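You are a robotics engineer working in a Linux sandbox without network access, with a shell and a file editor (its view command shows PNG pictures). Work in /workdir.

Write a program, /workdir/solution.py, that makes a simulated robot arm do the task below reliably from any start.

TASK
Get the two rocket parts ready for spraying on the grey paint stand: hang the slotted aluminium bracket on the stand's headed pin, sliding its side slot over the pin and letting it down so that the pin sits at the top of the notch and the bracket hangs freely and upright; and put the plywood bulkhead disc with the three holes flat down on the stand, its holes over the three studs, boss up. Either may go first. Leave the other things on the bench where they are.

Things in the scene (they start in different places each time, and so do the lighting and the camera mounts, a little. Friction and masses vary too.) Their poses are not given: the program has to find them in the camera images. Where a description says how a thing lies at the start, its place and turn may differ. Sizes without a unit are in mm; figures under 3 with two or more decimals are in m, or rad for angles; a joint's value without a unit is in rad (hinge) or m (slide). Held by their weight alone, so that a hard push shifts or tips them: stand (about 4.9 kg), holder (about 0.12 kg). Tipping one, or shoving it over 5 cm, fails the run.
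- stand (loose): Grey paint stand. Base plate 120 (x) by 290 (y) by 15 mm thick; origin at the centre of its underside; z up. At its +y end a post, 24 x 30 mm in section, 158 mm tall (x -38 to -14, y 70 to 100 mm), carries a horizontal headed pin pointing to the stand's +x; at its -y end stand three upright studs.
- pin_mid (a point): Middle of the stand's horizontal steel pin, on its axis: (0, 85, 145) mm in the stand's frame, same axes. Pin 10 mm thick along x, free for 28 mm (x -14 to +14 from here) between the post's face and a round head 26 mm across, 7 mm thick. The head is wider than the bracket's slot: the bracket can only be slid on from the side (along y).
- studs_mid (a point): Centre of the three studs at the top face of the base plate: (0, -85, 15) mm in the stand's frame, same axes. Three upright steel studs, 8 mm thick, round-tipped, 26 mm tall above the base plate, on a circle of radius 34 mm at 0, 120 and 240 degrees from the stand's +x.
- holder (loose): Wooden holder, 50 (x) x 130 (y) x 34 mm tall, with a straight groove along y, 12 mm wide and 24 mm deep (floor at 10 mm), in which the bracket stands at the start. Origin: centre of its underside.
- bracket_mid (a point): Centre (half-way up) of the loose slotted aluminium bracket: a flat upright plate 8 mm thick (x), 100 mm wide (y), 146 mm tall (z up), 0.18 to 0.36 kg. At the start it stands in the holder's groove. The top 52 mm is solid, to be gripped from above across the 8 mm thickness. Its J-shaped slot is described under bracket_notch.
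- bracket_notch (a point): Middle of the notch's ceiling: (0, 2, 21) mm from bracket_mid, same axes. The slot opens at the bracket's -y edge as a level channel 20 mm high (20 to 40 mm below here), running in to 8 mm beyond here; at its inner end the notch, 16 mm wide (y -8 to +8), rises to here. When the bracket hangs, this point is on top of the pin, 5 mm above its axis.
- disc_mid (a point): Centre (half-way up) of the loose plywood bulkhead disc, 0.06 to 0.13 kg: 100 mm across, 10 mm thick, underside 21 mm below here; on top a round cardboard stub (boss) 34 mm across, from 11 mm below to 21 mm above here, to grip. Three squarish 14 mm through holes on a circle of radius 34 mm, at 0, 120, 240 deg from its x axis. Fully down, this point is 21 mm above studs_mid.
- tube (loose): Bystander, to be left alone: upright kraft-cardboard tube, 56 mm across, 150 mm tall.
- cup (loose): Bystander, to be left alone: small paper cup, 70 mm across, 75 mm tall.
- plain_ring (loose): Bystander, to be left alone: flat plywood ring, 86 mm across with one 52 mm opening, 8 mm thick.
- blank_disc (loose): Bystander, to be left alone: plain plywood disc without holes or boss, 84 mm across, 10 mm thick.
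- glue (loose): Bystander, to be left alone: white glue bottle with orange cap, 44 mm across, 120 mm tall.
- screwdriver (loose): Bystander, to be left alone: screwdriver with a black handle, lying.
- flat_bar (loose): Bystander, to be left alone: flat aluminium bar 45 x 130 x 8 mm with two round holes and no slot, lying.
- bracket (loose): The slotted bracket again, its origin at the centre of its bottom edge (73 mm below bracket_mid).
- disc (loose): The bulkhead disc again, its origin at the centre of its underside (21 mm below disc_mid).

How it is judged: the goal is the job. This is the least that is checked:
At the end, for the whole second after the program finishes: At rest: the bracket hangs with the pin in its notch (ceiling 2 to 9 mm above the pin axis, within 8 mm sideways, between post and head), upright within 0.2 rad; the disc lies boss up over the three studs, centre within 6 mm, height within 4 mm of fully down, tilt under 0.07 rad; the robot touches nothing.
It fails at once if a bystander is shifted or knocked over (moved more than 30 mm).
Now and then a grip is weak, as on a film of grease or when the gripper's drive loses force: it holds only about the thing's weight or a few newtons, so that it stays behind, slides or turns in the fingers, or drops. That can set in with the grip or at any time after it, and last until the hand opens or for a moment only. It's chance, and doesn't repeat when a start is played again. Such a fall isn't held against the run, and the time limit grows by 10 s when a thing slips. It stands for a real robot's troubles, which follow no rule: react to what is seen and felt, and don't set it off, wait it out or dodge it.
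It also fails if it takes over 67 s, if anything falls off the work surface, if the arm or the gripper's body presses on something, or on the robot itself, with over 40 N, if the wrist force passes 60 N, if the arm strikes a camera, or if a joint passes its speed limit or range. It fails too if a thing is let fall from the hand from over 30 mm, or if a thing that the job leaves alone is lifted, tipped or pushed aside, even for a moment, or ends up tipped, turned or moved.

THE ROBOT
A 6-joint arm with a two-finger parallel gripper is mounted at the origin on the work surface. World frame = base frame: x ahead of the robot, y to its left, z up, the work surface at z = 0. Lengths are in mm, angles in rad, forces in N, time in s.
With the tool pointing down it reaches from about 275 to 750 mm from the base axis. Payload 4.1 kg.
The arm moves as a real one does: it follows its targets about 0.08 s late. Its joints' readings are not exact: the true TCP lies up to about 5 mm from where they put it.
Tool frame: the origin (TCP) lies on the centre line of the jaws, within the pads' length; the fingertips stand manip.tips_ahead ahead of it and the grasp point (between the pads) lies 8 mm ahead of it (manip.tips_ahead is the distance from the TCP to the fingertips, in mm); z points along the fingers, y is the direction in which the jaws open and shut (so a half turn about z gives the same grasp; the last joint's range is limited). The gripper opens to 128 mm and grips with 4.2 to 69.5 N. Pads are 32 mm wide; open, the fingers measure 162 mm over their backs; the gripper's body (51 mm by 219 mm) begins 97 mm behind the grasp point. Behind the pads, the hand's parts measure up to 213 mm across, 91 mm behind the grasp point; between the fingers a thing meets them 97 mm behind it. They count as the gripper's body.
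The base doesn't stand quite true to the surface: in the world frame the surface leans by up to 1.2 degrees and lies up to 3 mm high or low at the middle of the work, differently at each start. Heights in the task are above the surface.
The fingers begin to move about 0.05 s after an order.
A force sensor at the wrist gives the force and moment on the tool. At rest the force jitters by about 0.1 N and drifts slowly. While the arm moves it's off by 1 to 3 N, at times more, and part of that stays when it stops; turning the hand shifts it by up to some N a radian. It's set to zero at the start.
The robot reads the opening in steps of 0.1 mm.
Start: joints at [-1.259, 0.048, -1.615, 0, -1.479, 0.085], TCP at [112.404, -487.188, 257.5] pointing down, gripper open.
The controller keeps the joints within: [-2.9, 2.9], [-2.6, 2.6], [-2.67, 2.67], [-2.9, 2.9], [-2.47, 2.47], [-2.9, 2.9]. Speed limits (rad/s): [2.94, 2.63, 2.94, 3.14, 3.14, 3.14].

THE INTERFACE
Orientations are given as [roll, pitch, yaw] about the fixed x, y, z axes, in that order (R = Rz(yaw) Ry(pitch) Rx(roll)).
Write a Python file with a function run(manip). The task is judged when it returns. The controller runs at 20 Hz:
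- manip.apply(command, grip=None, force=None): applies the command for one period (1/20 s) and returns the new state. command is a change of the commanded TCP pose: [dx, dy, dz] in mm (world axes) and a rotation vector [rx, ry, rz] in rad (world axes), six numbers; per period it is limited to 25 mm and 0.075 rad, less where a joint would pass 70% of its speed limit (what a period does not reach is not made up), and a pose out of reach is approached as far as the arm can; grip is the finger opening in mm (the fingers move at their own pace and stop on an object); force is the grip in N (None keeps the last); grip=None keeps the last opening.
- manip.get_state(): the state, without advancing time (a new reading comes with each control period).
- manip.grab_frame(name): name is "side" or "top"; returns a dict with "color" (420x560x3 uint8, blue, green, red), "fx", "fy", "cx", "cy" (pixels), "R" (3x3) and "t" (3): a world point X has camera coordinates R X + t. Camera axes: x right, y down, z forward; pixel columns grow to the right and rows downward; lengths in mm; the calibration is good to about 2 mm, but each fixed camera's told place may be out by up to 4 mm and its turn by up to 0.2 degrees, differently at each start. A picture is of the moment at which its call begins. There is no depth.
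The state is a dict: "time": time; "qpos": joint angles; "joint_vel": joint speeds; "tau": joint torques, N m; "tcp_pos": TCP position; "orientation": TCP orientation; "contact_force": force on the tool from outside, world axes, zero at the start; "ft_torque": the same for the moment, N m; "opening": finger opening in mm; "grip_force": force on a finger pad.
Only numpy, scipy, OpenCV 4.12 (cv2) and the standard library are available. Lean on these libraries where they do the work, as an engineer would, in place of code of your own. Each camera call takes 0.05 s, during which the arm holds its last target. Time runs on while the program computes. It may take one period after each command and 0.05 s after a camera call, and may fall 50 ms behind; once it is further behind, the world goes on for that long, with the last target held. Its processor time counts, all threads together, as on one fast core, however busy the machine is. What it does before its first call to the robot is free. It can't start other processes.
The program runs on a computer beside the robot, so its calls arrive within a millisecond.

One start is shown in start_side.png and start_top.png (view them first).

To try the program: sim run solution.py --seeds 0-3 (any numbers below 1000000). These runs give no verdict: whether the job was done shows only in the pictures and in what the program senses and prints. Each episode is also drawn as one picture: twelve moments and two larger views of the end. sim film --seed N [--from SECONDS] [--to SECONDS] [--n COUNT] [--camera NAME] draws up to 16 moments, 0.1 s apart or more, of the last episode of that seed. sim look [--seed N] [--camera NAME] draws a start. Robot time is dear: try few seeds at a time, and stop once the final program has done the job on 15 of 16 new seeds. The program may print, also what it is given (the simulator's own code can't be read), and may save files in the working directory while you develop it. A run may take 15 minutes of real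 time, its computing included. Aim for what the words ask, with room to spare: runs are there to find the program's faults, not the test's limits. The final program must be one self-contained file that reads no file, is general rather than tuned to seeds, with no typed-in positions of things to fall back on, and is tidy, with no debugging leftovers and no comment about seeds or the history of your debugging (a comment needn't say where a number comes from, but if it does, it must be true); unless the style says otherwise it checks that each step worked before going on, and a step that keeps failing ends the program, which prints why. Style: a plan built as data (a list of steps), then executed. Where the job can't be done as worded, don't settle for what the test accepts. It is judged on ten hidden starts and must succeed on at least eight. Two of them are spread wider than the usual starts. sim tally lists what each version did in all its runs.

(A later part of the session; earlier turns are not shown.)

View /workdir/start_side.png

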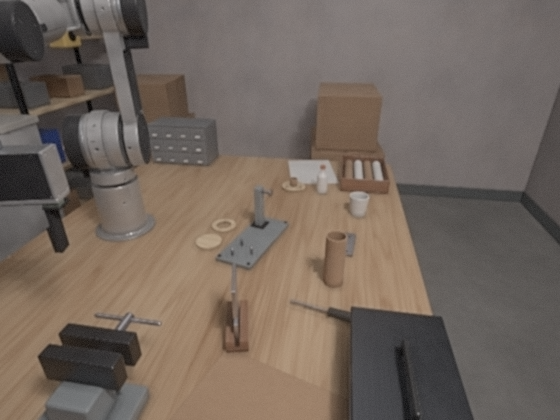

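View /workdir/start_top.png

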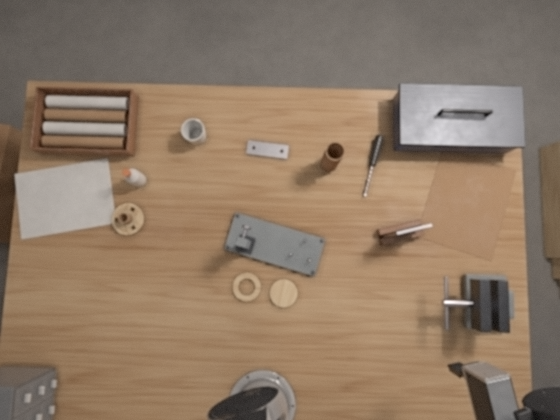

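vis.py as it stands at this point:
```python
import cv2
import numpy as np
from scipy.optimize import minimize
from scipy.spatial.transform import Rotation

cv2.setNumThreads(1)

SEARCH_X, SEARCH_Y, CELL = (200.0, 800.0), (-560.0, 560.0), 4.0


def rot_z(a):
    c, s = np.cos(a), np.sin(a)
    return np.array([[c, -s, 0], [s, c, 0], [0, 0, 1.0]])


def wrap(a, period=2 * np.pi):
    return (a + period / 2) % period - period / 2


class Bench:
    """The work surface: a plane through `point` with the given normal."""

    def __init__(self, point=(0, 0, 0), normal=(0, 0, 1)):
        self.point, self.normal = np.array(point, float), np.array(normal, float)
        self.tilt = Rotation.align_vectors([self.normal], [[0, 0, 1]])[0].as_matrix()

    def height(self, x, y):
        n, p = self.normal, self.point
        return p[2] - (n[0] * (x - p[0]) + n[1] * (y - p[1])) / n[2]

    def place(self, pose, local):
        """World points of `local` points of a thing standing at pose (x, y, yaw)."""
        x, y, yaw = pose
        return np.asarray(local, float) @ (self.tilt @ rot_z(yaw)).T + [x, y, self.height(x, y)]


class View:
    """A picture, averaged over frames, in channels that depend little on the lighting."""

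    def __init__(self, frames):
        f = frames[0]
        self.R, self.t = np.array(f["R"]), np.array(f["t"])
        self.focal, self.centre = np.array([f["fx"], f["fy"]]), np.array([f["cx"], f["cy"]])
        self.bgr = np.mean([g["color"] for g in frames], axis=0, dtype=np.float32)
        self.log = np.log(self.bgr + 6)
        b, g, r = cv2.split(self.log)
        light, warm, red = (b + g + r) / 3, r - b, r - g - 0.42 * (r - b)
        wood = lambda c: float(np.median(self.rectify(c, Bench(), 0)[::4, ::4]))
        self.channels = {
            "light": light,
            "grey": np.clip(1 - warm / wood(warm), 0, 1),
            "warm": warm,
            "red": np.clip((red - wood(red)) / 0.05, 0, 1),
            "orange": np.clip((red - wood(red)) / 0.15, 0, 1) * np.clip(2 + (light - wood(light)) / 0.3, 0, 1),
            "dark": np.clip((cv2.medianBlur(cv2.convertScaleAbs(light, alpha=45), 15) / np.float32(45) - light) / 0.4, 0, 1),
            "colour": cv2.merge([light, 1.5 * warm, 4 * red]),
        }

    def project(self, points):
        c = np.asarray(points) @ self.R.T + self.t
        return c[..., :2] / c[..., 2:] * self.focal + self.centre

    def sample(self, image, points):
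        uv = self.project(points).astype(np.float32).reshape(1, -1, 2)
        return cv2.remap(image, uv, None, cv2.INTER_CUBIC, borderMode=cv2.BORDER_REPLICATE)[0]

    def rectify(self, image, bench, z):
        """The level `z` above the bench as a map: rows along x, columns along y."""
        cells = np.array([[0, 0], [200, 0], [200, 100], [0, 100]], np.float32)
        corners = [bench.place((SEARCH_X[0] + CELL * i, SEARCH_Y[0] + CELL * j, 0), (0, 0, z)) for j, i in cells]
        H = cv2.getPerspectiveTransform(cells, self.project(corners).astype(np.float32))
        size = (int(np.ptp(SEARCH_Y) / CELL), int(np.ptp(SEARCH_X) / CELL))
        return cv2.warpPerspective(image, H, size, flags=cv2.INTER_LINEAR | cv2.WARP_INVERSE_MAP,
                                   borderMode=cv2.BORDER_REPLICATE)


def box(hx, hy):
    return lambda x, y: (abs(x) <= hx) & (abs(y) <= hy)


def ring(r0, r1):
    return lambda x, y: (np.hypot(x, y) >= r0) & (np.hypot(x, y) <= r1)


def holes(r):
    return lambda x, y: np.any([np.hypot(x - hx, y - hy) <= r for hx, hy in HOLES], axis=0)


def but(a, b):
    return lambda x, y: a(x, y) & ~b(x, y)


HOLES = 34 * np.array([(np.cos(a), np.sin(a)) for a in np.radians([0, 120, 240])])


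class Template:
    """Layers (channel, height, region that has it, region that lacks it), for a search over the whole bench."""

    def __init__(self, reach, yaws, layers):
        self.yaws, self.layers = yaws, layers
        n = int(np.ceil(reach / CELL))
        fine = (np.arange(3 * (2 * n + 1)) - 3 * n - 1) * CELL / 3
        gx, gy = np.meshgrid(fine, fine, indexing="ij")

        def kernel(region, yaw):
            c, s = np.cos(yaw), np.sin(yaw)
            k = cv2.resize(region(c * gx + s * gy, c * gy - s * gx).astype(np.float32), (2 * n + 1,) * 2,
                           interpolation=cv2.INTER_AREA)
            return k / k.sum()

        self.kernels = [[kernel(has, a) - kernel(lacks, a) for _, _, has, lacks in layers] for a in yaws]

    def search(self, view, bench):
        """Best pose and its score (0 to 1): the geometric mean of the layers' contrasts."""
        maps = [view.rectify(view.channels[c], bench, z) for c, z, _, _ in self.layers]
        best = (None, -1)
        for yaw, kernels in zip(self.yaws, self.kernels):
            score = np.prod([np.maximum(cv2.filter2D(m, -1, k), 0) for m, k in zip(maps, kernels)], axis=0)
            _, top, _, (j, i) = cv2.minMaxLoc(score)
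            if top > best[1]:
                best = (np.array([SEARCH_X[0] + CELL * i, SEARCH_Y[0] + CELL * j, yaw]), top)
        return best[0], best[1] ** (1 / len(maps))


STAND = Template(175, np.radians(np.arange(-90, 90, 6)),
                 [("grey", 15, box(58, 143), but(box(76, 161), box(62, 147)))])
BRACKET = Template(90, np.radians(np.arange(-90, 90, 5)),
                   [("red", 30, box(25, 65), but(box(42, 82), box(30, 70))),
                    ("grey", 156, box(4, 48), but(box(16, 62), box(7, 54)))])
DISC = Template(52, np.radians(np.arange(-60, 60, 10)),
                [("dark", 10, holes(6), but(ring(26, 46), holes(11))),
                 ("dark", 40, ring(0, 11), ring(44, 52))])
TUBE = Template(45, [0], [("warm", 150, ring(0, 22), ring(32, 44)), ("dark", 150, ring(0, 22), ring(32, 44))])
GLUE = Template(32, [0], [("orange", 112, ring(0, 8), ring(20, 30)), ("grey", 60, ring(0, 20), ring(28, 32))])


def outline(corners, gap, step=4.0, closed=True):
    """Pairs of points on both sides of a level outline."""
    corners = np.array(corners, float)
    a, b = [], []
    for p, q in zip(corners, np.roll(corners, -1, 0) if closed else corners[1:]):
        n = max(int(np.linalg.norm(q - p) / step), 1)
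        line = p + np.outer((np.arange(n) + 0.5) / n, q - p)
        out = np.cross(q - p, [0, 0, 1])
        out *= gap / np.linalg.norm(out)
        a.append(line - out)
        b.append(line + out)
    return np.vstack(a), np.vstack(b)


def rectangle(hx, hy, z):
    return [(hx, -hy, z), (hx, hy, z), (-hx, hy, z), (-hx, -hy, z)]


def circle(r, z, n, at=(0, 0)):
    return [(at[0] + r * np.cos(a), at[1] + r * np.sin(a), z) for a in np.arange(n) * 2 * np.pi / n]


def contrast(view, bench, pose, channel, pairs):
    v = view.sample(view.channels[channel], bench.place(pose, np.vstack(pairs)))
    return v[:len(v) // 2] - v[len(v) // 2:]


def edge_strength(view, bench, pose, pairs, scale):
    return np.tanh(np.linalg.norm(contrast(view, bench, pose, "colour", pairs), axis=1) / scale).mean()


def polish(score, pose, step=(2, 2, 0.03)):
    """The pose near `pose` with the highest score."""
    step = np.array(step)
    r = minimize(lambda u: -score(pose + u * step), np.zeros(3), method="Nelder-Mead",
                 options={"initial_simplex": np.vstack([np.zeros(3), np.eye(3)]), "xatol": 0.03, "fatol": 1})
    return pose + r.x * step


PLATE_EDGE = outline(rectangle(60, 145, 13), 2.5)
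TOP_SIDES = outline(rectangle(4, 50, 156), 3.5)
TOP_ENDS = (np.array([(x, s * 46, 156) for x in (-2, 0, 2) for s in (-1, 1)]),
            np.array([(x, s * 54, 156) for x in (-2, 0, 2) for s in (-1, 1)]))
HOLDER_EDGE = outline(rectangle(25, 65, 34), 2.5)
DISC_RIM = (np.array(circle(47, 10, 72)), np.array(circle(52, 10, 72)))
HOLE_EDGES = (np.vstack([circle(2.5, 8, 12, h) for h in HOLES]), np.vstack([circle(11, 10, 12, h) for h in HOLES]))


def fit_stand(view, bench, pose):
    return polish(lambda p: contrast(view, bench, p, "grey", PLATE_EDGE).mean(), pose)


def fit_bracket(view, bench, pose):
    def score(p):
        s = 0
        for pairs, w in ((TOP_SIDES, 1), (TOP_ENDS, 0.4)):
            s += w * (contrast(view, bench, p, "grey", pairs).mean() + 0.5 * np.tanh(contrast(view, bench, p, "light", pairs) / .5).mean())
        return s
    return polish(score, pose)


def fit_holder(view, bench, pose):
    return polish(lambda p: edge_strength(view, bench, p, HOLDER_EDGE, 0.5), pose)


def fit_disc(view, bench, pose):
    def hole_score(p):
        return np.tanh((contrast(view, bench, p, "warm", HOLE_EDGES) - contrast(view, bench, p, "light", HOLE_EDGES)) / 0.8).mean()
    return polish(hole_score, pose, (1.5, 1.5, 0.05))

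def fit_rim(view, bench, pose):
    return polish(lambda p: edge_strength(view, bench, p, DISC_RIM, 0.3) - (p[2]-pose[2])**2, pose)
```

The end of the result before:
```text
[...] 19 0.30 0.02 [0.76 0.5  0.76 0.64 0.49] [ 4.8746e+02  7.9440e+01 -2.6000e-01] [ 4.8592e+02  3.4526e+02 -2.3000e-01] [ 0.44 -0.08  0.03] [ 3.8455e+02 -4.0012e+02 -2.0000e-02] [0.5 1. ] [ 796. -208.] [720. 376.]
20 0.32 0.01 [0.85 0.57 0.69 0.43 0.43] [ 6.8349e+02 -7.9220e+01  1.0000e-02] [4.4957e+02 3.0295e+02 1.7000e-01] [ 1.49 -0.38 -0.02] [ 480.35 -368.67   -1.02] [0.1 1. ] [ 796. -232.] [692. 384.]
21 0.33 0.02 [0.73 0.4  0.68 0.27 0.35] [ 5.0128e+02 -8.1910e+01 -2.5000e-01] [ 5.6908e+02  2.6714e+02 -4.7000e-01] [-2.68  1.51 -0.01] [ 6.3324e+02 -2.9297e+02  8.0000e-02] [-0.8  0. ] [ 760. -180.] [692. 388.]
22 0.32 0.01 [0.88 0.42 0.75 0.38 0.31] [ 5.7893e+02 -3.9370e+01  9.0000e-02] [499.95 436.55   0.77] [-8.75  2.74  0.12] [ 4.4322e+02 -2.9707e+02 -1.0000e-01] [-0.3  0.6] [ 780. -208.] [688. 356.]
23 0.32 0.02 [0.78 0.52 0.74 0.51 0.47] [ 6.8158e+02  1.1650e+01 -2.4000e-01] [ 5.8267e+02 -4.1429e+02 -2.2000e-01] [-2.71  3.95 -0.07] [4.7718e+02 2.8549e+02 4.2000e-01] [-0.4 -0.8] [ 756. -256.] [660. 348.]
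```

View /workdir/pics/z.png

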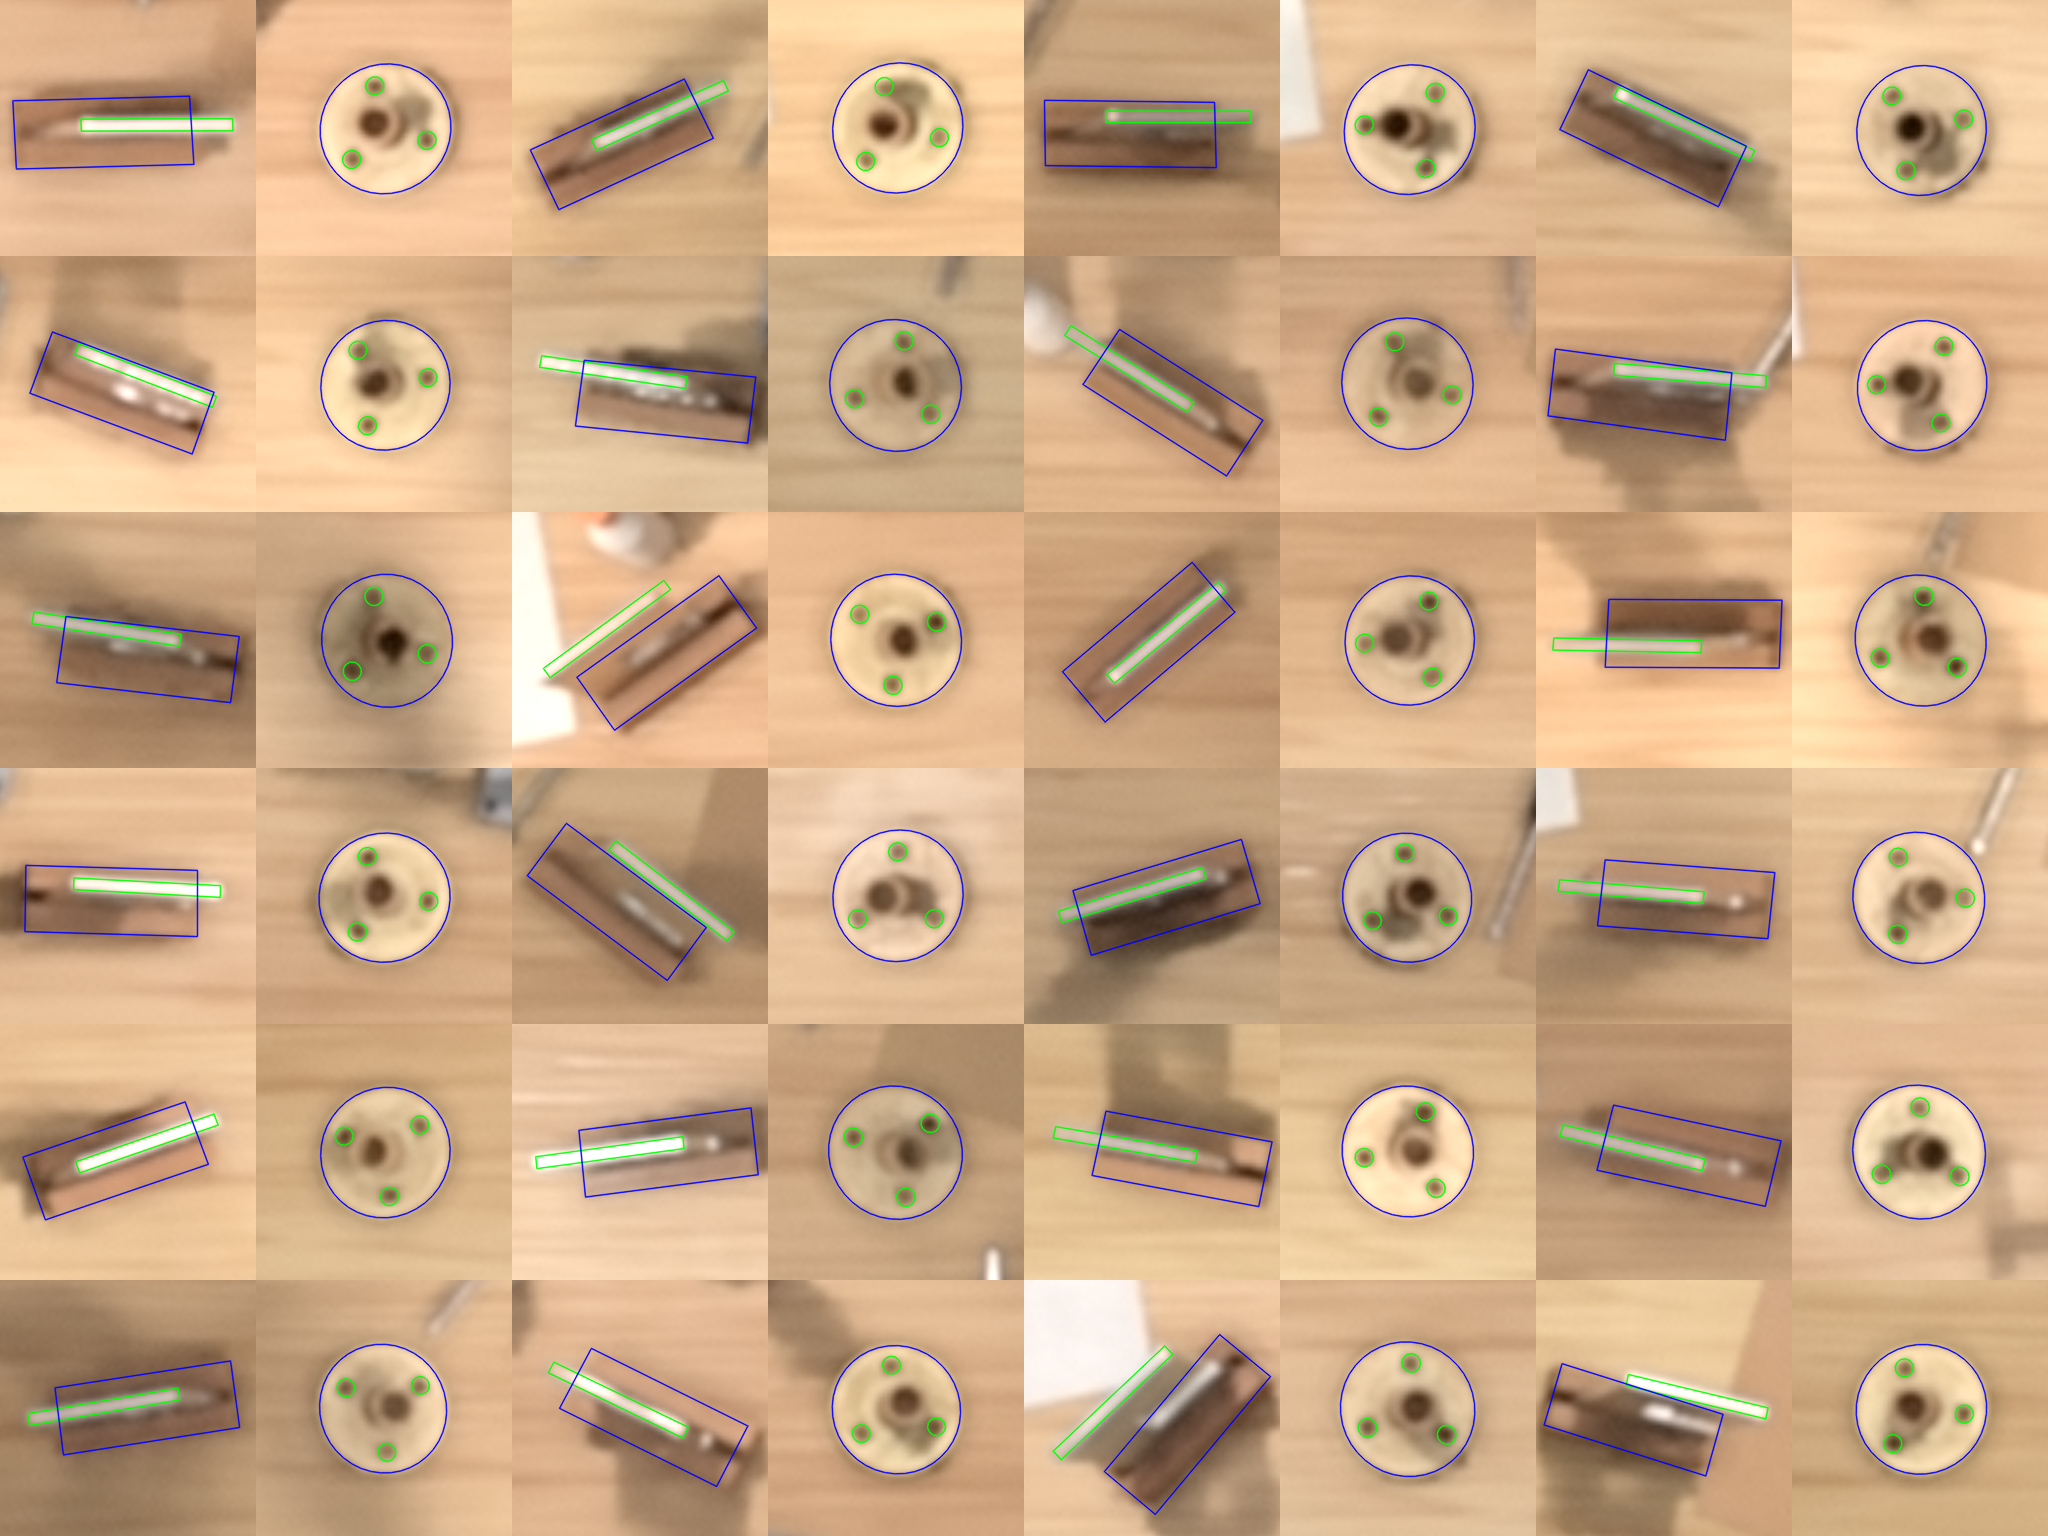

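```bash
cd /workdir; sed -i 's/(200.0, 800.0)/(200.0, 860.0)/' vis.py; cat vis.py > e1.py; cat >> e1.py <<'E'

import pickle
def run(manip):
    log=[]
    s=manip.get_state(); cmd=np.array(s['tcp_pos']); Rc=Rotation.from_euler('xyz',s['orientation'])
    S={'p':cmd,'R':Rc,'s':s}
    def step(d=(0,0,0),r=(0,0,0),tag='',**k):
        s=manip.apply(np.r_[d,r],**k); S['p']=S['p']+d; S['R']=Rotation.from_rotvec(r)*S['R']; S['s']=s
        log.append((tag,S['p'].copy(),s)); return s
    def move(p,jaw,v=350,tag='mv',**k):
        R=Rotation.from_euler('xyz',[np.pi,0,jaw-np.pi/2]); d=np.array(p)+[0,0,19]-S['p']; r=(R*S['R'].inv()).as_rotvec()
        n=int(max(np.linalg.norm(d)/v,np.linalg.norm(r)/.9,.25)*1.5*20)
        u=np.linspace(0,1,n+1); u=u*u*(3-2*u)
        for du in np.diff(u): step(d*du,r*du,tag,**k)
        for _ in range(6): step(tag=tag+'_w')
    def probe(dr,v,lim,tag):
        f0=S['s']['contact_force']; dr=np.array(dr,float)
        for i in range(int(lim/v*20)):
            s=step(dr*v/20,tag=tag)
            if -(s['contact_force']-f0)@dr>2.5: break
        for _ in range(5): step(tag=tag+'_h')
        for _ in range(10): step(-dr*.3,tag=tag+'_b')
    v=View([manip.grab_frame('top') for _ in range(3)]); B=Bench()
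    st=fit_stand(v,B,STAND.search(v,B)[0]); print(st)
    P=lambda *l:B.place(st,l)
    move(P(-26,85,238),st[2],grip=0,force=20)
    move(P(-26,85,172),st[2])
    probe([0,0,-1],12,30,'pz')
    top=S['s']['tcp_pos'][2]-19
    move(P(-26,85,top+15),st[2]+np.pi/2,grip=60,force=4.2)
    move(P(-26,85,top-16),st[2]+np.pi/2)
    for i in range(20): step(tag='pinch',grip=0)
    for i in range(10): step(tag='open',grip=54)
    probe(rot_z(st[2])@[0,1,0],12,30,'py')
    move(P(-26,85,top-16),st[2]+np.pi/2)
    for i in range(50): step(tag='slow',grip=54-i*.6)
    for i in range(10): step(tag='open',grip=54)
    move(P(-26,85,238),st[2]+np.pi/2)
    pickle.dump(log,open('/workdir/log.pkl','wb'))
E
sim run e1.py --seeds 0; cat > pl.py <<'E'
import pickle,numpy as np
np.set_printoptions(precision=2,suppress=True,linewidth=200,floatmode='fixed',sign=' ')
for i,(tag,p,s) in enumerate(pickle.load(open('log.pkl','rb'))):
    if tag=='mv' and i%5 or tag in('pz','py','slow') and i%2 and np.linalg.norm(s['contact_force'])<1.5: continue
    print('%.2f'%s['time'],tag,s['tcp_pos'],s['tcp_pos']-p,s['contact_force'],s['ft_torque'],'%.1f %.1f'%(s['opening'],s['grip_force']))
E
python3 pl.py
```

```text
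seed 0: ran (18.21 s, 0.06 s of it while the program computed)
  peaks (forces smoothed over 0.04 s; joint_speed as a share of its limit): {'wrist_N': 20.05, 'joint_speed': 0.35}
  printed:
    [ 5.85740446e+02 -9.46067609e+01 -2.93715747e-01]
seed 0 drawn, picture: /workdir/pics/film_27_0.png
1 run
0.26 mv [ 112.44 -487.16  257.51] [-0.42 -0.43 -0.00] [-0.05  0.17 -0.01] [-0.00  0.01  0.01] 128.5 0.0
0.51 mv [ 120.49 -479.06  257.28] [-6.56 -6.78 -0.21] [-0.84 -0.35 -0.24] [-0.05  0.06  0.01] 84.7 0.0
0.76 mv [ 147.67 -450.84  257.53] [-10.81 -10.54   0.07] [-1.44 -0.96  0.60] [-0.05  0.04  0.01] 31.7 0.0
1.01 mv [ 189.13 -409.02  257.75] [-14.19 -14.36   0.34] [ 0.13 -0.10 -0.39] [-0.01  0.04 -0.01] 0.5 0.0
1.26 mv [ 241.08 -355.85  258.02] [-16.65 -16.58   0.66] [-0.31 -0.20 -0.02] [-0.03  0.01 -0.01] 0.4 0.0
1.51 mv [ 299.97 -295.69  258.29] [-17.93 -17.66   1.00] [ 0.84  0.09 -0.35] [-0.01 -0.01 -0.00] 0.4 0.0
1.76 mv [ 360.94 -231.87  258.33] [-19.04 -17.02   1.10] [ 0.30  0.08 -0.52] [-0.01 -0.02  0.00] 0.4 0.0
2.01 mv [ 422.05 -169.57  258.17] [-18.10 -15.96   1.02] [ 1.11 -0.54  0.13] [-0.00 -0.03 -0.01] 0.4 0.0
2.26 mv [ 478.59 -112.06  257.84] [-15.98 -13.83   0.74] [ 1.22  0.18  0.51] [ 0.01 -0.02 -0.00] 0.4 0.0
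2.51 mv [527.19 -63.21 257.51] [-12.22 -10.62   0.46] [ 0.44 -0.59 -0.52] [-0.01 -0.05 -0.01] 0.4 0.0
2.76 mv [563.20 -26.78 257.24] [-7.64 -6.18  0.22] [ 1.72  0.58 -0.61] [ 0.01 -0.07  0.00] 0.4 0.0
3.01 mv [583.00  -7.36 256.96] [-2.03 -1.20 -0.04] [ 0.99 -0.43  0.09] [ 0.01 -0.07 -0.00] 0.4 0.0
3.11 mv_w [585.50  -5.39 256.82] [ 0.04  0.33 -0.18] [ 1.67  0.24 -0.03] [ 0.00 -0.08  0.02] 0.4 0.0
3.16 mv_w [585.51  -5.36 256.78] [ 0.05  0.36 -0.22] [ 0.96 -0.57 -0.51] [-0.04 -0.03 -0.01] 0.4 0.0
3.21 mv_w [585.23  -5.40 256.90] [-0.23  0.32 -0.10] [ 0.93 -0.52 -0.38] [-0.02 -0.05 -0.01] 0.4 0.0
3.26 mv_w [584.98  -5.51 257.14] [-0.48  0.21  0.14] [ 1.03 -0.37 -0.06] [-0.02 -0.03  0.01] 0.4 0.0
3.31 mv_w [584.89  -5.62 257.43] [-0.58  0.09  0.43] [ 1.00 -0.59 -0.18] [-0.03 -0.03 -0.01] 0.4 0.0
3.36 mv_w [584.90  -5.69 257.65] [-0.56  0.03  0.65] [ 0.88 -0.56  0.08] [-0.04 -0.03 -0.01] 0.4 0.0
3.51 mv [588.12  -5.60 252.55] [  2.66   0.12  21.53] [ 1.56 -0.22  2.43] [ 0.00 -0.06 -0.00] 0.4 0.0
3.76 mv_w [580.78  -6.05 189.46] [-4.68 -0.33 -1.54] [ 0.68 -0.60 -2.99] [-0.02  0.00  0.00] 0.4 0.0
3.81 mv_w [579.31  -6.15 184.98] [-6.16 -0.43 -6.02] [-0.19 -0.68 -3.32] [-0.03  0.08  0.01] 0.4 0.0
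3.86 mv_w [580.75  -6.06 185.57] [-4.71 -0.34 -5.43] [ 0.37 -0.55 -1.50] [-0.05  0.04  0.02] 0.4 0.0
3.91 mv_w [583.87  -5.86 188.67] [-1.59 -0.14 -2.33] [ 1.43 -0.26 -0.75] [-0.01 -0.05  0.01] 0.4 0.0
3.96 mv_w [586.74  -5.68 191.99] [ 1.28  0.04  0.99] [ 1.44 -0.25  0.41] [-0.04 -0.08 -0.02] 0.4 0.0
4.01 mv_w [588.33  -5.58 194.24] [ 2.87  0.14  3.24] [ 1.55 -0.01  0.71] [-0.00 -0.09  0.00] 0.4 0.0
4.06 pz [588.54  -5.57 194.97] [ 3.08  0.15  4.57] [ 1.11 -0.28  0.52] [-0.01 -0.04  0.00] 0.4 0.0
4.16 pz [587.49  -5.63 193.37] [ 2.03  0.09  4.17] [ 1.13 -1.01  0.14] [-0.03 -0.04  0.01] 0.4 0.0
4.26 pz [586.00  -5.73 190.49] [ 0.53 -0.01  2.49] [ 1.26 -0.76  0.07] [-0.01 -0.04  0.02] 0.4 0.0
4.36 pz [585.47  -5.76 188.20] [ 0.01 -0.04  1.40] [ 0.95 -0.39 -0.33] [ 0.00 -0.04  0.01] 0.4 0.0
4.46 pz [585.55  -5.76 186.65] [ 0.09 -0.04  1.05] [ 1.15 -0.39 -0.02] [-0.02 -0.02  0.01] 0.4 0.0
4.56 pz [585.62  -5.75 185.41] [ 0.16 -0.03  1.01] [ 1.27 -0.17 -0.01] [-0.02 -0.03 -0.00] 0.4 0.0
4.66 pz [585.56  -5.74 184.19] [ 0.10 -0.02  0.99] [ 1.02 -0.56  0.20] [-0.03 -0.04 -0.01] 0.4 0.0
4.76 pz [585.48  -5.76 182.95] [ 0.02 -0.04  0.95] [ 0.96 -0.53 -0.01] [-0.02 -0.03 -0.01] 0.4 0.0
4.86 pz [585.47  -5.75 181.71] [ 0.00 -0.03  0.91] [ 0.97 -0.55 -0.03] [-0.02 -0.03  0.01] 0.4 0.0
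4.96 pz [585.46  -5.76 180.47] [ 0.00 -0.04  0.87] [ 0.99 -0.34  0.08] [-0.02 -0.04 -0.01] 0.4 0.0
5.06 pz [585.45  -5.77 179.26] [-0.01 -0.05  0.86] [ 1.02 -0.51 -0.13] [-0.02 -0.05  0.01] 0.4 0.0
5.16 pz [585.43  -5.76 178.02] [-0.03 -0.04  0.82] [ 0.59 -0.65 -0.15] [-0.01 -0.03 -0.01] 0.4 0.0
5.26 pz [585.42  -5.76 176.82] [-0.04 -0.04  0.82] [ 1.03 -0.64  0.27] [ 0.00 -0.04  0.01] 0.4 0.0
5.31 pz [585.45  -5.77 176.48] [-0.01 -0.05  1.08] [-0.63  0.70 15.83] [ 0.37  0.49 -0.01] 0.4 7.9
5.36 pz_h [585.45  -5.78 176.47] [-0.01 -0.06  1.07] [-2.01  1.82 19.81] [ 0.64  0.87 -0.01] 0.4 9.7
5.41 pz_h [585.45  -5.77 176.45] [-0.01 -0.05  1.05] [-2.43  1.85 19.76] [ 0.61  0.97 -0.00] 0.4 9.8
5.46 pz_h [585.46  -5.78 176.47] [-0.01 -0.06  1.07] [-2.49  1.52 19.73] [ 0.61  0.99 -0.00] 0.4 9.8
5.51 pz_h [585.46  -5.78 176.46] [-0.01 -0.06  1.06] [-2.42  1.76 19.84] [ 0.61  0.98 -0.00] 0.4 9.8
5.56 pz_h [585.46  -5.78 176.47] [ 0.00 -0.06  1.07] [-2.31  1.69 19.78] [ 0.62  0.99  0.00] 0.4 9.8
5.61 pz_b [585.46  -5.79 176.46] [-0.00 -0.07  0.76] [-2.31  1.82 19.87] [ 0.61  0.99 -0.01] 0.4 9.8
5.66 pz_b [585.46  -5.78 176.47] [-0.00 -0.06  0.47] [-2.75  1.62 18.21] [ 0.58  1.10 -0.01] 0.4 9.1
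5.71 pz_b [585.47  -5.77 176.50] [ 0.00 -0.05  0.20] [-3.36  1.34 15.79] [ 0.50  1.18 -0.01] 0.4 7.8
5.76 pz_b [585.46  -5.77 176.50] [-0.01 -0.05 -0.10] [-2.37  1.19 12.83] [ 0.47  0.91 -0.01] 0.4 6.4
5.81 pz_b [585.46  -5.77 176.52] [-0.00 -0.05 -0.38] [-1.49  1.34  9.78] [ 0.40  0.67 -0.01] 0.4 4.9
5.86 pz_b [585.45  -5.77 176.55] [-0.01 -0.05 -0.65] [-0.66  0.99  6.86] [ 0.34  0.44 -0.01] 0.4 3.3
5.91 pz_b [585.45  -5.78 176.57] [-0.01 -0.06 -0.93] [ 0.11  0.76  3.93] [ 0.27  0.21  0.01] 0.4 1.9
5.96 pz_b [585.45  -5.78 176.61] [-0.02 -0.06 -1.19] [ 1.00  0.49  1.11] [ 0.18 -0.05 -0.02] 0.4 0.6
6.01 pz_b [585.33  -5.80 176.67] [-0.13 -0.08 -1.43] [ 1.01 -0.28  0.10] [-0.02 -0.03 -0.01] 0.4 0.0
6.06 pz_b [585.12  -5.81 176.83] [-0.35 -0.09 -1.57] [ 1.03 -0.36  0.02] [-0.01 -0.03 -0.01] 0.4 0.0
6.26 mv [585.42  -5.80 178.05] [-0.05 -0.08 -0.58] [ 0.85 -0.52  0.01] [-0.02 -0.05  0.01] 23.5 0.0
6.51 mv [585.39  -5.80 179.00] [-0.08 -0.08 -0.47] [ 0.22 -0.55 -0.10] [-0.02 -0.03 -0.00] 59.3 0.0
6.76 mv [585.39  -5.78 180.18] [-0.07 -0.06 -0.62] [ 0.42 -0.25  0.13] [-0.01 -0.02 -0.01] 60.0 0.0
7.01 mv [585.40  -5.78 181.77] [-0.07 -0.06 -0.70] [ 0.15 -0.21  0.15] [ 0.02  0.00 -0.02] 60.0 0.0
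7.26 mv [585.39  -5.78 183.59] [-0.07 -0.06 -0.75] [-0.44  0.34 -0.28] [-0.00  0.01  0.00] 60.0 0.0
7.51 mv [585.41  -5.79 185.55] [-0.05 -0.07 -0.72] [-0.97  0.44 -0.29] [-0.00  0.02 -0.00] 60.0 0.0
7.76 mv [585.42  -5.79 187.44] [-0.04 -0.07 -0.68] [-1.35  0.24  0.04] [-0.02  0.03 -0.00] 60.0 0.0
8.01 mv [585.42  -5.79 189.13] [-0.05 -0.07 -0.60] [-1.86 -0.46 -0.13] [-0.02  0.08  0.03] 60.0 0.0
8.26 mv [585.42  -5.78 190.51] [-0.04 -0.06 -0.47] [-1.52 -0.62 -0.07] [-0.02  0.06  0.01] 60.0 0.0
8.51 mv [585.42  -5.78 191.41] [-0.04 -0.06 -0.29] [-2.11 -0.18 -0.28] [-0.03  0.07  0.03] 60.0 0.0
8.71 mv_w [585.43  -5.79 191.75] [-0.03 -0.07 -0.08] [-2.13 -0.89 -0.08] [-0.02  0.07  0.03] 60.0 0.0
8.76 mv_w [585.44  -5.78 191.77] [-0.03 -0.07 -0.06] [-2.06 -0.53 -0.09] [-0.03  0.06  0.02] 60.0 0.0
8.81 mv_w [585.43  -5.79 191.78] [-0.03 -0.07 -0.05] [-2.17 -0.78 -0.10] [-0.03  0.07  0.01] 60.0 0.0
8.86 mv_w [585.42  -5.80 191.76] [-0.05 -0.08 -0.07] [-2.14 -0.75 -0.30] [-0.03  0.09  0.01] 60.0 0.0
8.91 mv_w [585.42  -5.79 191.78] [-0.04 -0.07 -0.05] [-2.21 -0.80 -0.10] [-0.04  0.07  0.01] 60.0 0.0
8.96 mv_w [585.42  -5.79 191.78] [-0.05 -0.07 -0.05] [-1.95 -0.67 -0.11] [-0.04  0.09  0.00] 60.0 0.0
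9.01 mv [585.42  -5.79 191.78] [-0.05 -0.07  1.66] [-2.19 -0.61 -0.20] [-0.03  0.05  0.01] 60.0 0.0
9.26 mv [586.33  -5.84 171.74] [ 0.87 -0.12  9.19] [-1.84 -0.76  0.18] [-0.02  0.04  0.03] 60.0 0.0
9.36 mv_w [582.32  -6.09 158.36] [-3.14 -0.37 -2.47] [-2.39 -0.33 -1.70] [-0.02  0.10  0.03] 60.0 0.0
9.41 mv_w [581.44  -6.14 155.84] [-4.02 -0.42 -4.99] [-3.03 -0.71 -1.30] [-0.04  0.12  0.00] 60.0 0.0
9.46 mv_w [582.11  -6.10 156.11] [-3.35 -0.38 -4.72] [-2.64 -0.87 -0.61] [-0.02  0.12  0.02] 60.0 0.0
9.51 mv_w [583.63  -6.01 157.75] [-1.83 -0.29 -3.08] [-2.31 -0.59 -0.45] [-0.03  0.06  0.01] 60.0 0.0
9.56 mv_w [585.16  -5.92 159.67] [-0.30 -0.20 -1.16] [-1.81 -0.59  0.12] [-0.04  0.06  0.02] 60.0 0.0
9.61 mv_w [586.17  -5.85 161.19] [ 0.70 -0.13  0.36] [-1.62 -0.90  0.61] [-0.01  0.05  0.02] 60.0 0.0
9.66 pinch [586.57  -5.83 162.05] [ 1.11 -0.11  1.21] [-2.01 -1.06  0.30] [-0.03  0.06  0.02] 60.0 0.0
9.71 pinch [586.68  -5.84 162.42] [ 1.22 -0.12  1.59] [-2.22 -0.77 -0.10] [-0.03  0.09  0.02] 55.4 0.0
9.76 pinch [586.69  -5.82 162.50] [ 1.23 -0.10  1.67] [-2.30 -0.98  0.04] [-0.03  0.07 -0.00] 46.9 0.0
9.81 pinch [586.60  -6.12 162.47] [ 1.14 -0.40  1.64] [-4.48 -7.02 -0.53] [-1.53  0.61 -0.04] 39.2 3.8
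9.86 pinch [586.41  -6.73 162.46] [ 0.95 -1.01  1.63] [-5.40 -9.43 -1.79] [-1.90  0.71 -0.06] 37.9 4.3
9.91 pinch [586.36  -6.84 162.43] [ 0.90 -1.12  1.60] [-4.34 -9.13  1.31] [-1.93  0.54 -0.00] 37.6 4.2
9.96 pinch [586.37  -6.83 162.42] [ 0.91 -1.11  1.59] [-4.23 -8.94  1.32] [-1.88  0.58 -0.01] 37.6 4.2
10.01 pinch [586.36  -6.84 162.43] [ 0.90 -1.12  1.60] [-4.30 -8.88  1.31] [-1.87  0.56 -0.01] 37.6 4.2
10.06 pinch [586.38  -6.84 162.44] [ 0.92 -1.12  1.61] [-4.02 -8.65  1.33] [-1.90  0.56 -0.01] 37.6 4.2
10.11 pinch [586.38  -6.83 162.44] [ 0.92 -1.11  1.61] [-4.54 -8.77  1.35] [-1.89  0.56 -0.02] 37.6 4.2
10.16 pinch [586.37  -6.84 162.43] [ 0.91 -1.13  1.60] [-4.25 -8.79  1.33] [-1.90  0.55 -0.02] 37.6 4.2
10.21 pinch [586.37  -6.84 162.42] [ 0.91 -1.12  1.59] [-4.27 -8.81  1.18] [-1.88  0.56 -0.03] 37.6 4.2
10.26 pinch [586.37  -6.82 162.43] [ 0.91 -1.10  1.60] [-4.47 -8.79  1.31] [-1.89  0.57 -0.03] 37.6 4.2
10.31 pinch [586.37  -6.84 162.42] [ 0.91 -1.12  1.59] [-4.34 -8.99  1.09] [-1.89  0.58 -0.03] 37.6 4.2
10.36 pinch [586.37  -6.83 162.43] [ 0.90 -1.11  1.60] [-4.28 -8.98  1.32] [-1.89  0.56 -0.02] 37.6 4.2
10.41 pinch [586.38  -6.84 162.43] [ 0.92 -1.12  1.60] [-4.45 -8.88  1.26] [-1.88  0.57 -0.03] 37.6 4.2
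10.46 pinch [586.37  -6.83 162.43] [ 0.91 -1.11  1.60] [-4.35 -8.96  1.46] [-1.88  0.58 -0.02] 37.6 4.2
10.51 pinch [586.37  -6.84 162.42] [ 0.91 -1.12  1.59] [-4.30 -8.78  1.34] [-1.90  0.56 -0.04] 37.6 4.2
10.56 pinch [586.35  -6.84 162.41] [ 0.89 -1.12  1.58] [-4.50 -8.77  1.41] [-1.89  0.57 -0.02] 37.6 4.2
10.61 pinch [586.37  -6.83 162.42] [ 0.91 -1.11  1.59] [-4.42 -8.96  1.15] [-1.89  0.57 -0.01] 37.6 4.2
10.66 open [586.38  -6.85 162.43] [ 0.92 -1.13  1.60] [-4.11 -8.99  1.27] [-1.88  0.57 -0.01] 37.6 4.2
10.71 open [586.46  -6.33 162.36] [ 1.00 -0.61  1.53] [-2.09 -1.08 -0.01] [-0.05  0.08  0.01] 42.3 0.0
10.76 open [586.47  -6.01 162.31] [ 1.01 -0.29  1.48] [-2.36 -0.73  0.15] [-0.01  0.07  0.00] 49.4 0.0
10.81 open [586.47  -5.96 162.32] [ 1.01 -0.24  1.49] [-2.25 -0.68  0.21] [-0.02  0.09  0.03] 52.4 0.0
10.86 open [586.47  -5.93 162.32] [ 1.00 -0.21  1.49] [-2.16 -0.74  0.18] [-0.02  0.06  0.02] 53.5 0.0
10.91 open [586.46  -5.88 162.30] [ 0.99 -0.16  1.47] [-1.98 -0.68  0.13] [-0.03  0.08  0.01] 53.8 0.0
10.96 open [586.45  -5.83 162.29] [ 0.99 -0.11  1.46] [-2.20 -0.71 -0.08] [-0.02  0.07  0.03] 54.0 0.0
11.01 open [586.45  -5.80 162.30] [ 0.99 -0.08  1.47] [-2.22 -0.68  0.02] [-0.03  0.08  0.00] 54.0 0.0
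11.06 open [586.45  -5.78 162.30] [ 0.99 -0.06  1.46] [-2.11 -0.93 -0.01] [-0.03  0.07  0.02] 54.0 0.0
11.11 open [586.45  -5.76 162.30] [ 0.98 -0.05  1.47] [-2.41 -0.64  0.01] [-0.03  0.07  0.01] 54.0 0.0
11.16 py [586.44  -5.74 162.29] [ 0.80 -0.59  1.46] [-2.46 -0.80  0.08] [-0.04  0.09  0.01] 54.0 0.0
11.21 py [586.45  -5.53 162.29] [ 0.64 -0.95  1.46] [-2.30 -0.71 -0.11] [-0.04  0.08  0.01] 54.0 0.0
11.26 py [586.46  -5.03 162.25] [ 0.47 -1.04  1.42] [-2.45 -1.10  0.05] [-0.05  0.08  0.00] 54.0 0.0
11.31 py [586.55  -4.41 162.16] [ 0.39 -0.98  1.33] [-2.44 -0.90 -0.11] [-0.04  0.09 -0.00] 54.0 0.0
11.36 py [586.66  -3.73 161.98] [ 0.33 -0.88  1.15] [-2.47 -0.77 -0.01] [-0.04  0.08  0.02] 54.0 0.0
11.41 py [586.77  -3.03 161.71] [ 0.27 -0.75  0.88] [-2.08 -1.06 -0.18] [-0.03  0.07  0.02] 54.0 0.0
11.46 py [586.91  -2.40 161.44] [ 0.23 -0.70  0.61] [-1.91 -0.89 -0.05] [-0.03  0.08  0.01] 54.0 0.0
11.51 py [587.03  -1.81 161.18] [ 0.17 -0.68  0.35] [-2.15 -0.77 -0.35] [-0.02  0.08  0.01] 54.0 0.0
11.56 py [587.19  -1.25 160.99] [ 0.16 -0.69  0.16] [-2.31 -0.89  0.09] [-0.02  0.08  0.03] 54.0 0.0
11.61 py [587.28  -0.69 160.86] [ 0.08 -0.71  0.03] [-2.37 -0.86  0.01] [-0.04  0.06  0.03] 54.0 0.0
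11.66 py [587.34  -0.15 160.81] [-0.03 -0.75 -0.02] [-2.19 -0.94  0.25] [-0.03  0.06  0.02] 54.0 0.0
11.71 py [ 587.46    0.40  160.81] [-0.08 -0.77 -0.02] [-2.23 -0.83  0.20] [-0.04  0.06  0.00] 54.0 0.0
11.76 py [ 587.61    0.97  160.83] [-0.11 -0.77  0.00] [-2.17 -0.87  0.12] [-0.03  0.08  0.03] 54.0 0.0
11.81 py [ 587.69    1.29  160.86] [-0.20 -1.03  0.02] [-2.15 -8.91 -2.06] [-1.78  0.06  0.03] 54.1 3.9
11.86 py_h [ 587.71    1.31  160.84] [-0.18 -1.01  0.01] [-2.58 -8.96 -0.43] [-1.89  0.15  0.04] 54.1 4.1
11.91 py_h [ 587.72    1.30  160.80] [-0.18 -1.02 -0.03] [-3.10 -8.73  1.53] [-1.83  0.26 -0.01] 54.1 3.9
11.96 py_h [ 587.73    1.31  160.80] [-0.16 -1.01 -0.03] [-2.99 -8.65  0.26] [-1.81  0.31  0.02] 54.1 3.9
12.01 py_h [ 587.72    1.32  160.81] [-0.17 -1.00 -0.02] [-2.98 -8.81 -0.20] [-1.78  0.29 -0.01] 54.1 3.9
12.06 py_h [ 587.72    1.32  160.80] [-0.17 -1.01 -0.03] [-2.85 -8.55  0.01] [-1.79  0.29  0.00] 54.1 3.9
12.11 py_b [ 587.73    1.32  160.82] [-0.07 -0.71 -0.01] [-2.95 -8.69 -0.06] [-1.77  0.28  0.02] 54.1 3.9
12.16 py_b [ 587.72    1.32  160.82] [ 0.00 -0.43 -0.02] [-3.08 -8.39 -0.03] [-1.78  0.29  0.02] 54.1 3.9
12.21 py_b [ 587.72    1.31  160.80] [ 0.08 -0.15 -0.03] [-3.27 -7.98  0.16] [-1.65  0.28 -0.01] 54.1 3.6
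12.26 py_b [ 587.72    1.27  160.81] [ 0.17  0.10 -0.02] [-3.28 -4.86  0.43] [-0.97  0.34 -0.01] 54.1 2.2
12.31 py_b [ 587.70    1.25  160.79] [ 0.24  0.36 -0.04] [-3.49 -3.59  1.75] [-0.71  0.36 -0.03] 54.1 1.5
12.36 py_b [ 587.68    1.24  160.78] [ 0.30  0.64 -0.05] [-2.04 -2.76  1.67] [-0.52  0.08  0.03] 54.1 0.9
12.41 py_b [ 587.60    1.21  160.75] [ 0.32  0.90 -0.08] [-1.92 -1.63  0.38] [-0.23 -0.02  0.04] 54.0 0.4
12.46 py_b [ 587.41    1.17  160.70] [ 0.21  1.15 -0.13] [-2.31 -0.51 -0.08] [-0.01  0.05  0.02] 54.0 0.0
12.51 py_b [ 587.18    0.91  160.64] [ 0.07  1.18 -0.20] [-2.05 -0.42 -0.10] [-0.04  0.07  0.03] 54.0 0.0
12.56 py_b [ 587.00    0.53  160.61] [-0.03  1.08 -0.22] [-2.12 -0.54  0.02] [-0.02  0.07 -0.01] 54.0 0.0
12.76 mv [586.55  -1.63 160.75] [ 0.47  2.06 -0.08] [-2.10 -0.45  0.24] [ 0.00  0.05  0.02] 54.0 0.0
12.96 mv_w [585.25  -5.70 160.81] [-0.21  0.02 -0.02] [-2.05 -0.96  0.22] [-0.04  0.09  0.03] 54.0 0.0
13.01 mv_w [585.19  -5.95 160.89] [-0.27 -0.23  0.05] [-1.97 -1.00  0.06] [-0.04  0.07  0.01] 54.0 0.0
13.06 mv_w [585.22  -5.95 160.89] [-0.24 -0.23  0.06] [-2.07 -0.74 -0.17] [-0.04  0.07  0.00] 54.0 0.0
13.11 mv_w [585.23  -5.95 160.90] [-0.23 -0.23  0.07] [-1.98 -0.60 -0.08] [-0.03  0.08  0.00] 54.0 0.0
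13.16 mv_w [585.24  -5.96 160.91] [-0.22 -0.24  0.08] [-2.10 -0.76  0.10] [-0.02  0.08  0.03] 54.0 0.0
13.21 mv_w [585.23  -5.94 160.90] [-0.24 -0.22  0.06] [-2.00 -0.67  0.08] [-0.04  0.06  0.03] 54.0 0.0
13.26 slow [585.22  -5.95 160.89] [-0.24 -0.23  0.06] [-1.90 -0.68  0.05] [-0.02  0.09  0.01] 54.0 0.0
13.31 slow [585.22  -5.96 160.89] [-0.24 -0.24  0.06] [-1.99 -0.59  0.02] [-0.02  0.07  0.01] 54.0 0.0
13.36 slow [585.23  -5.99 160.90] [-0.24 -0.27  0.07] [-2.12 -0.49 -0.06] [-0.03  0.07  0.02] 53.6 0.0
13.41 slow [585.27  -6.02 160.93] [-0.20 -0.30  0.10] [-2.10 -0.86 -0.06] [-0.03  0.07  0.03] 53.0 0.0
13.46 slow [585.31  -5.97 160.97] [-0.15 -0.25  0.13] [-2.15 -0.55  0.00] [-0.01  0.08  0.02] 52.5 0.0
13.51 slow [585.36  -5.91 160.98] [-0.10 -0.19  0.15] [-2.11 -0.54  0.14] [-0.02  0.05 -0.00] 51.9 0.0
13.56 slow [585.40  -5.85 160.97] [-0.06 -0.13  0.14] [-2.20 -0.71  0.15] [-0.02  0.07  0.01] 51.3 0.0
13.61 slow [585.40  -5.80 160.91] [-0.06 -0.08  0.08] [-2.04 -0.49  0.11] [-0.05  0.05  0.02] 50.8 0.0
13.66 slow [585.41  -5.78 160.89] [-0.05 -0.06  0.05] [-1.94 -0.74  0.07] [-0.04  0.08  0.04] 50.1 0.0
13.71 slow [585.40  -5.75 160.82] [-0.06 -0.03 -0.01] [-2.10 -0.72  0.14] [-0.02  0.06  0.03] 49.5 0.0
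13.76 slow [585.41  -5.74 160.82] [-0.05 -0.02 -0.01] [-2.15 -0.63 -0.03] [-0.04  0.05  0.02] 48.9 0.0
13.81 slow [585.40  -5.73 160.81] [-0.06 -0.01 -0.03] [-2.33 -0.61  0.01] [-0.02  0.08 -0.00] 48.4 0.0
13.86 slow [585.40  -5.74 160.79] [-0.06 -0.02 -0.04] [-2.26 -0.80 -0.05] [-0.03  0.07  0.01] 47.7 0.0
13.91 slow [585.40  -5.74 160.80] [-0.06 -0.02 -0.03] [-2.09 -0.63  0.23] [-0.01  0.08  0.02] 47.1 0.0
13.96 slow [585.39  -5.74 160.79] [-0.07 -0.02 -0.04] [-2.31 -0.64  0.27] [-0.03  0.06  0.03] 46.5 0.0
14.01 slow [585.40  -5.75 160.79] [-0.06 -0.03 -0.04] [-2.23 -0.57  0.06] [-0.01  0.07  0.01] 46.0 0.0
14.06 slow [585.40  -5.73 160.80] [-0.06 -0.01 -0.03] [-2.14 -0.60  0.05] [-0.03  0.07  0.00] 45.3 0.0
14.11 slow [585.43  -5.75 160.82] [-0.04 -0.03 -0.01] [-2.15 -0.56  0.13] [-0.02  0.06  0.03] 44.7 0.0
14.16 slow [585.44  -5.74 160.84] [-0.03 -0.02  0.01] [-2.01 -0.70  0.05] [-0.03  0.08 -0.00] 44.1 0.0
14.21 slow [585.46  -5.73 160.85] [-0.00 -0.01  0.02] [-2.10 -0.69  0.25] [-0.02  0.06  0.01] 43.5 0.0
14.26 slow [585.46  -5.76 160.84] [-0.01 -0.04  0.01] [-2.18 -0.70  0.02] [-0.01  0.08  0.01] 43.0 0.0
14.31 slow [585.44  -5.75 160.83] [-0.02 -0.03  0.00] [-2.06 -0.71  0.05] [-0.03  0.08  0.00] 42.3 0.0
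14.36 slow [585.45  -5.73 160.84] [-0.01 -0.01  0.01] [-2.22 -0.69 -0.07] [-0.03  0.06  0.01] 41.7 0.0
14.41 slow [585.46  -5.73 160.83] [ 0.00 -0.01  0.00] [-2.23 -0.55  0.09] [-0.03  0.05  0.02] 41.1 0.0
14.46 slow [585.50  -5.73 160.86] [ 0.03 -0.02  0.03] [-2.03 -0.76  0.03] [-0.03  0.07 -0.00] 40.6 0.0
14.51 slow [585.49  -5.74 160.85] [ 0.02 -0.02  0.02] [-2.11 -0.47  0.14] [-0.04  0.08 -0.00] 39.9 0.0
14.56 slow [585.47  -5.81 160.84] [ 0.01 -0.09  0.01] [-2.80 -2.32  0.01] [-0.33  0.22 -0.02] 39.3 0.7
14.61 slow [585.44  -6.07 160.86] [-0.03 -0.35  0.03] [-5.34 -3.37 -1.06] [-0.61  0.78 -0.05] 38.8 1.7
14.66 slow [585.34  -6.31 160.84] [-0.12 -0.59  0.01] [-5.62 -4.94 -1.91] [-0.96  0.81 -0.05] 38.2 2.5
14.71 slow [585.26  -6.56 160.81] [-0.20 -0.85 -0.02] [-5.66 -6.57 -1.71] [-1.32  0.88 -0.04] 37.5 3.3
14.76 slow [585.18  -6.81 160.80] [-0.28 -1.09 -0.03] [-6.01 -8.24 -1.93] [-1.70  0.95 -0.07] 37.1 4.2
14.81 slow [585.17  -6.85 160.81] [-0.29 -1.13 -0.02] [-5.86 -8.08 -1.15] [-1.70  0.96 -0.05] 36.9 4.2
14.86 slow [585.17  -6.85 160.80] [-0.29 -1.13 -0.03] [-6.16 -8.24 -1.04] [-1.73  0.96 -0.05] 36.9 4.2
14.91 slow [585.16  -6.85 160.78] [-0.30 -1.13 -0.05] [-6.17 -8.07 -1.10] [-1.70  0.96 -0.07] 36.9 4.2
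14.96 slow [585.17  -6.85 160.80] [-0.29 -1.13 -0.03] [-6.12 -8.01 -1.08] [-1.73  0.95 -0.05] 36.9 4.2
15.01 slow [585.17  -6.84 160.80] [-0.30 -1.12 -0.03] [-6.26 -8.15 -0.98] [-1.72  0.97 -0.05] 36.9 4.2
15.06 slow [585.16  -6.85 160.79] [-0.30 -1.13 -0.04] [-6.06 -7.85 -1.19] [-1.70  0.95 -0.07] 36.9 4.2
15.11 slow [585.17  -6.85 160.80] [-0.29 -1.13 -0.04] [-5.91 -8.09 -1.32] [-1.72  0.97 -0.04] 36.9 4.2
15.16 slow [585.16  -6.85 160.80] [-0.30 -1.13 -0.04] [-6.05 -8.13 -1.18] [-1.73  0.96 -0.06] 36.9 4.2
15.21 slow [585.17  -6.85 160.79] [-0.29 -1.13 -0.04] [-6.14 -8.22 -1.25] [-1.70  0.96 -0.05] 36.9 4.2
15.26 slow [585.17  -6.86 160.79] [-0.29 -1.14 -0.04] [-6.18 -8.20 -1.07] [-1.71  0.95 -0.07] 36.9 4.2
15.31 slow [585.17  -6.85 160.80] [-0.29 -1.13 -0.03] [-6.12 -8.12 -1.07] [-1.72  0.96 -0.06] 36.9 4.2
15.36 slow [585.18  -6.85 160.80] [-0.29 -1.13 -0.03] [-6.03 -8.27 -1.09] [-1.72  0.95 -0.04] 36.9 4.2
15.41 slow [585.17  -6.86 160.79] [-0.29 -1.14 -0.04] [-6.01 -8.27 -0.93] [-1.71  0.96 -0.05] 36.9 4.2
15.46 slow [585.17  -6.85 160.79] [-0.29 -1.13 -0.04] [-5.93 -8.10 -0.89] [-1.70  0.96 -0.04] 36.9 4.2
15.51 slow [585.18  -6.85 160.79] [-0.29 -1.13 -0.04] [-6.11 -8.27 -1.19] [-1.71  0.95 -0.06] 36.9 4.2
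15.56 slow [585.17  -6.85 160.80] [-0.29 -1.13 -0.04] [-6.19 -8.36 -0.98] [-1.71  0.97 -0.05] 36.9 4.2
15.61 slow [585.16  -6.85 160.78] [-0.30 -1.13 -0.05] [-6.29 -8.28 -1.18] [-1.70  0.95 -0.05] 36.9 4.2
15.66 slow [585.17  -6.85 160.79] [-0.29 -1.13 -0.04] [-6.03 -8.18 -1.31] [-1.71  0.97 -0.07] 36.9 4.2
15.71 slow [585.17  -6.85 160.79] [-0.30 -1.13 -0.04] [-6.02 -8.04 -0.99] [-1.71  0.96 -0.06] 36.9 4.2
15.76 open [585.17  -6.85 160.80] [-0.29 -1.13 -0.03] [-5.89 -8.16 -0.94] [-1.69  0.95 -0.07] 36.9 4.2
15.81 open [585.46  -6.48 160.82] [-0.00 -0.76 -0.02] [-1.97 -1.04 -0.11] [-0.04  0.06  0.01] 41.6 0.0
15.86 open [585.56  -6.32 160.81] [ 0.10 -0.60 -0.02] [-2.23 -0.57 -0.02] [-0.02  0.08  0.03] 49.0 0.0
15.91 open [585.57  -6.33 160.80] [ 0.10 -0.61 -0.03] [-2.33 -0.35 -0.00] [-0.00  0.06  0.02] 52.2 0.0
15.96 open [585.56  -6.32 160.79] [ 0.10 -0.60 -0.04] [-2.29 -0.64 -0.00] [-0.03  0.07  0.02] 53.4 0.0
16.01 open [585.56  -6.33 160.80] [ 0.10 -0.61 -0.03] [-2.26 -0.54 -0.01] [-0.03  0.08  0.02] 53.8 0.0
16.06 open [585.56  -6.32 160.80] [ 0.09 -0.60 -0.04] [-2.11 -0.68 -0.16] [-0.04  0.09  0.00] 54.0 0.0
16.11 open [585.56  -6.33 160.81] [ 0.10 -0.61 -0.02] [-2.34 -0.71 -0.25] [-0.02  0.08  0.00] 54.0 0.0
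16.16 open [585.56  -6.33 160.80] [ 0.10 -0.61 -0.03] [-2.22 -0.44 -0.13] [-0.02  0.08 -0.01] 54.0 0.0
16.21 open [585.56  -6.32 160.80] [ 0.10 -0.60 -0.03] [-2.42 -0.62 -0.11] [-0.03  0.07  0.04] 54.0 0.0
16.26 mv [585.57  -6.32 160.83] [ 0.11 -0.60 -4.13] [-1.84 -0.51 -0.58] [-0.02  0.05  0.01] 54.0 0.0
16.51 mv [581.90  -6.25 212.35] [ -3.56  -0.53 -29.63] [-2.32 -0.18 -0.04] [-0.04  0.07  0.02] 54.0 0.0
16.66 mv_w [590.48  -5.71 261.83] [ 5.02  0.01  4.83] [-1.97 -0.66  4.48] [-0.05  0.03 -0.01] 54.0 0.0
16.71 mv_w [591.83  -5.62 265.91] [ 6.37  0.10  8.91] [-1.07 -0.35  3.62] [-0.03 -0.04  0.01] 54.0 0.0
16.76 mv_w [590.27  -5.72 263.91] [ 4.81 -0.00  6.91] [-1.62 -0.30  1.72] [-0.03  0.00  0.02] 54.0 0.0
16.81 mv_w [586.89  -5.92 259.14] [ 1.43 -0.20  2.14] [-2.14 -0.48  0.40] [-0.04  0.08  0.01] 54.0 0.0
16.86 mv_w [583.74  -6.03 254.54] [-1.73 -0.31 -2.46] [-2.31 -0.96 -0.66] [-0.03  0.13  0.01] 54.0 0.0
16.91 mv_w [582.01  -6.04 251.71] [-3.45 -0.32 -5.29] [-2.34 -0.84 -1.14] [-0.04  0.11  0.03] 54.0 0.0
```

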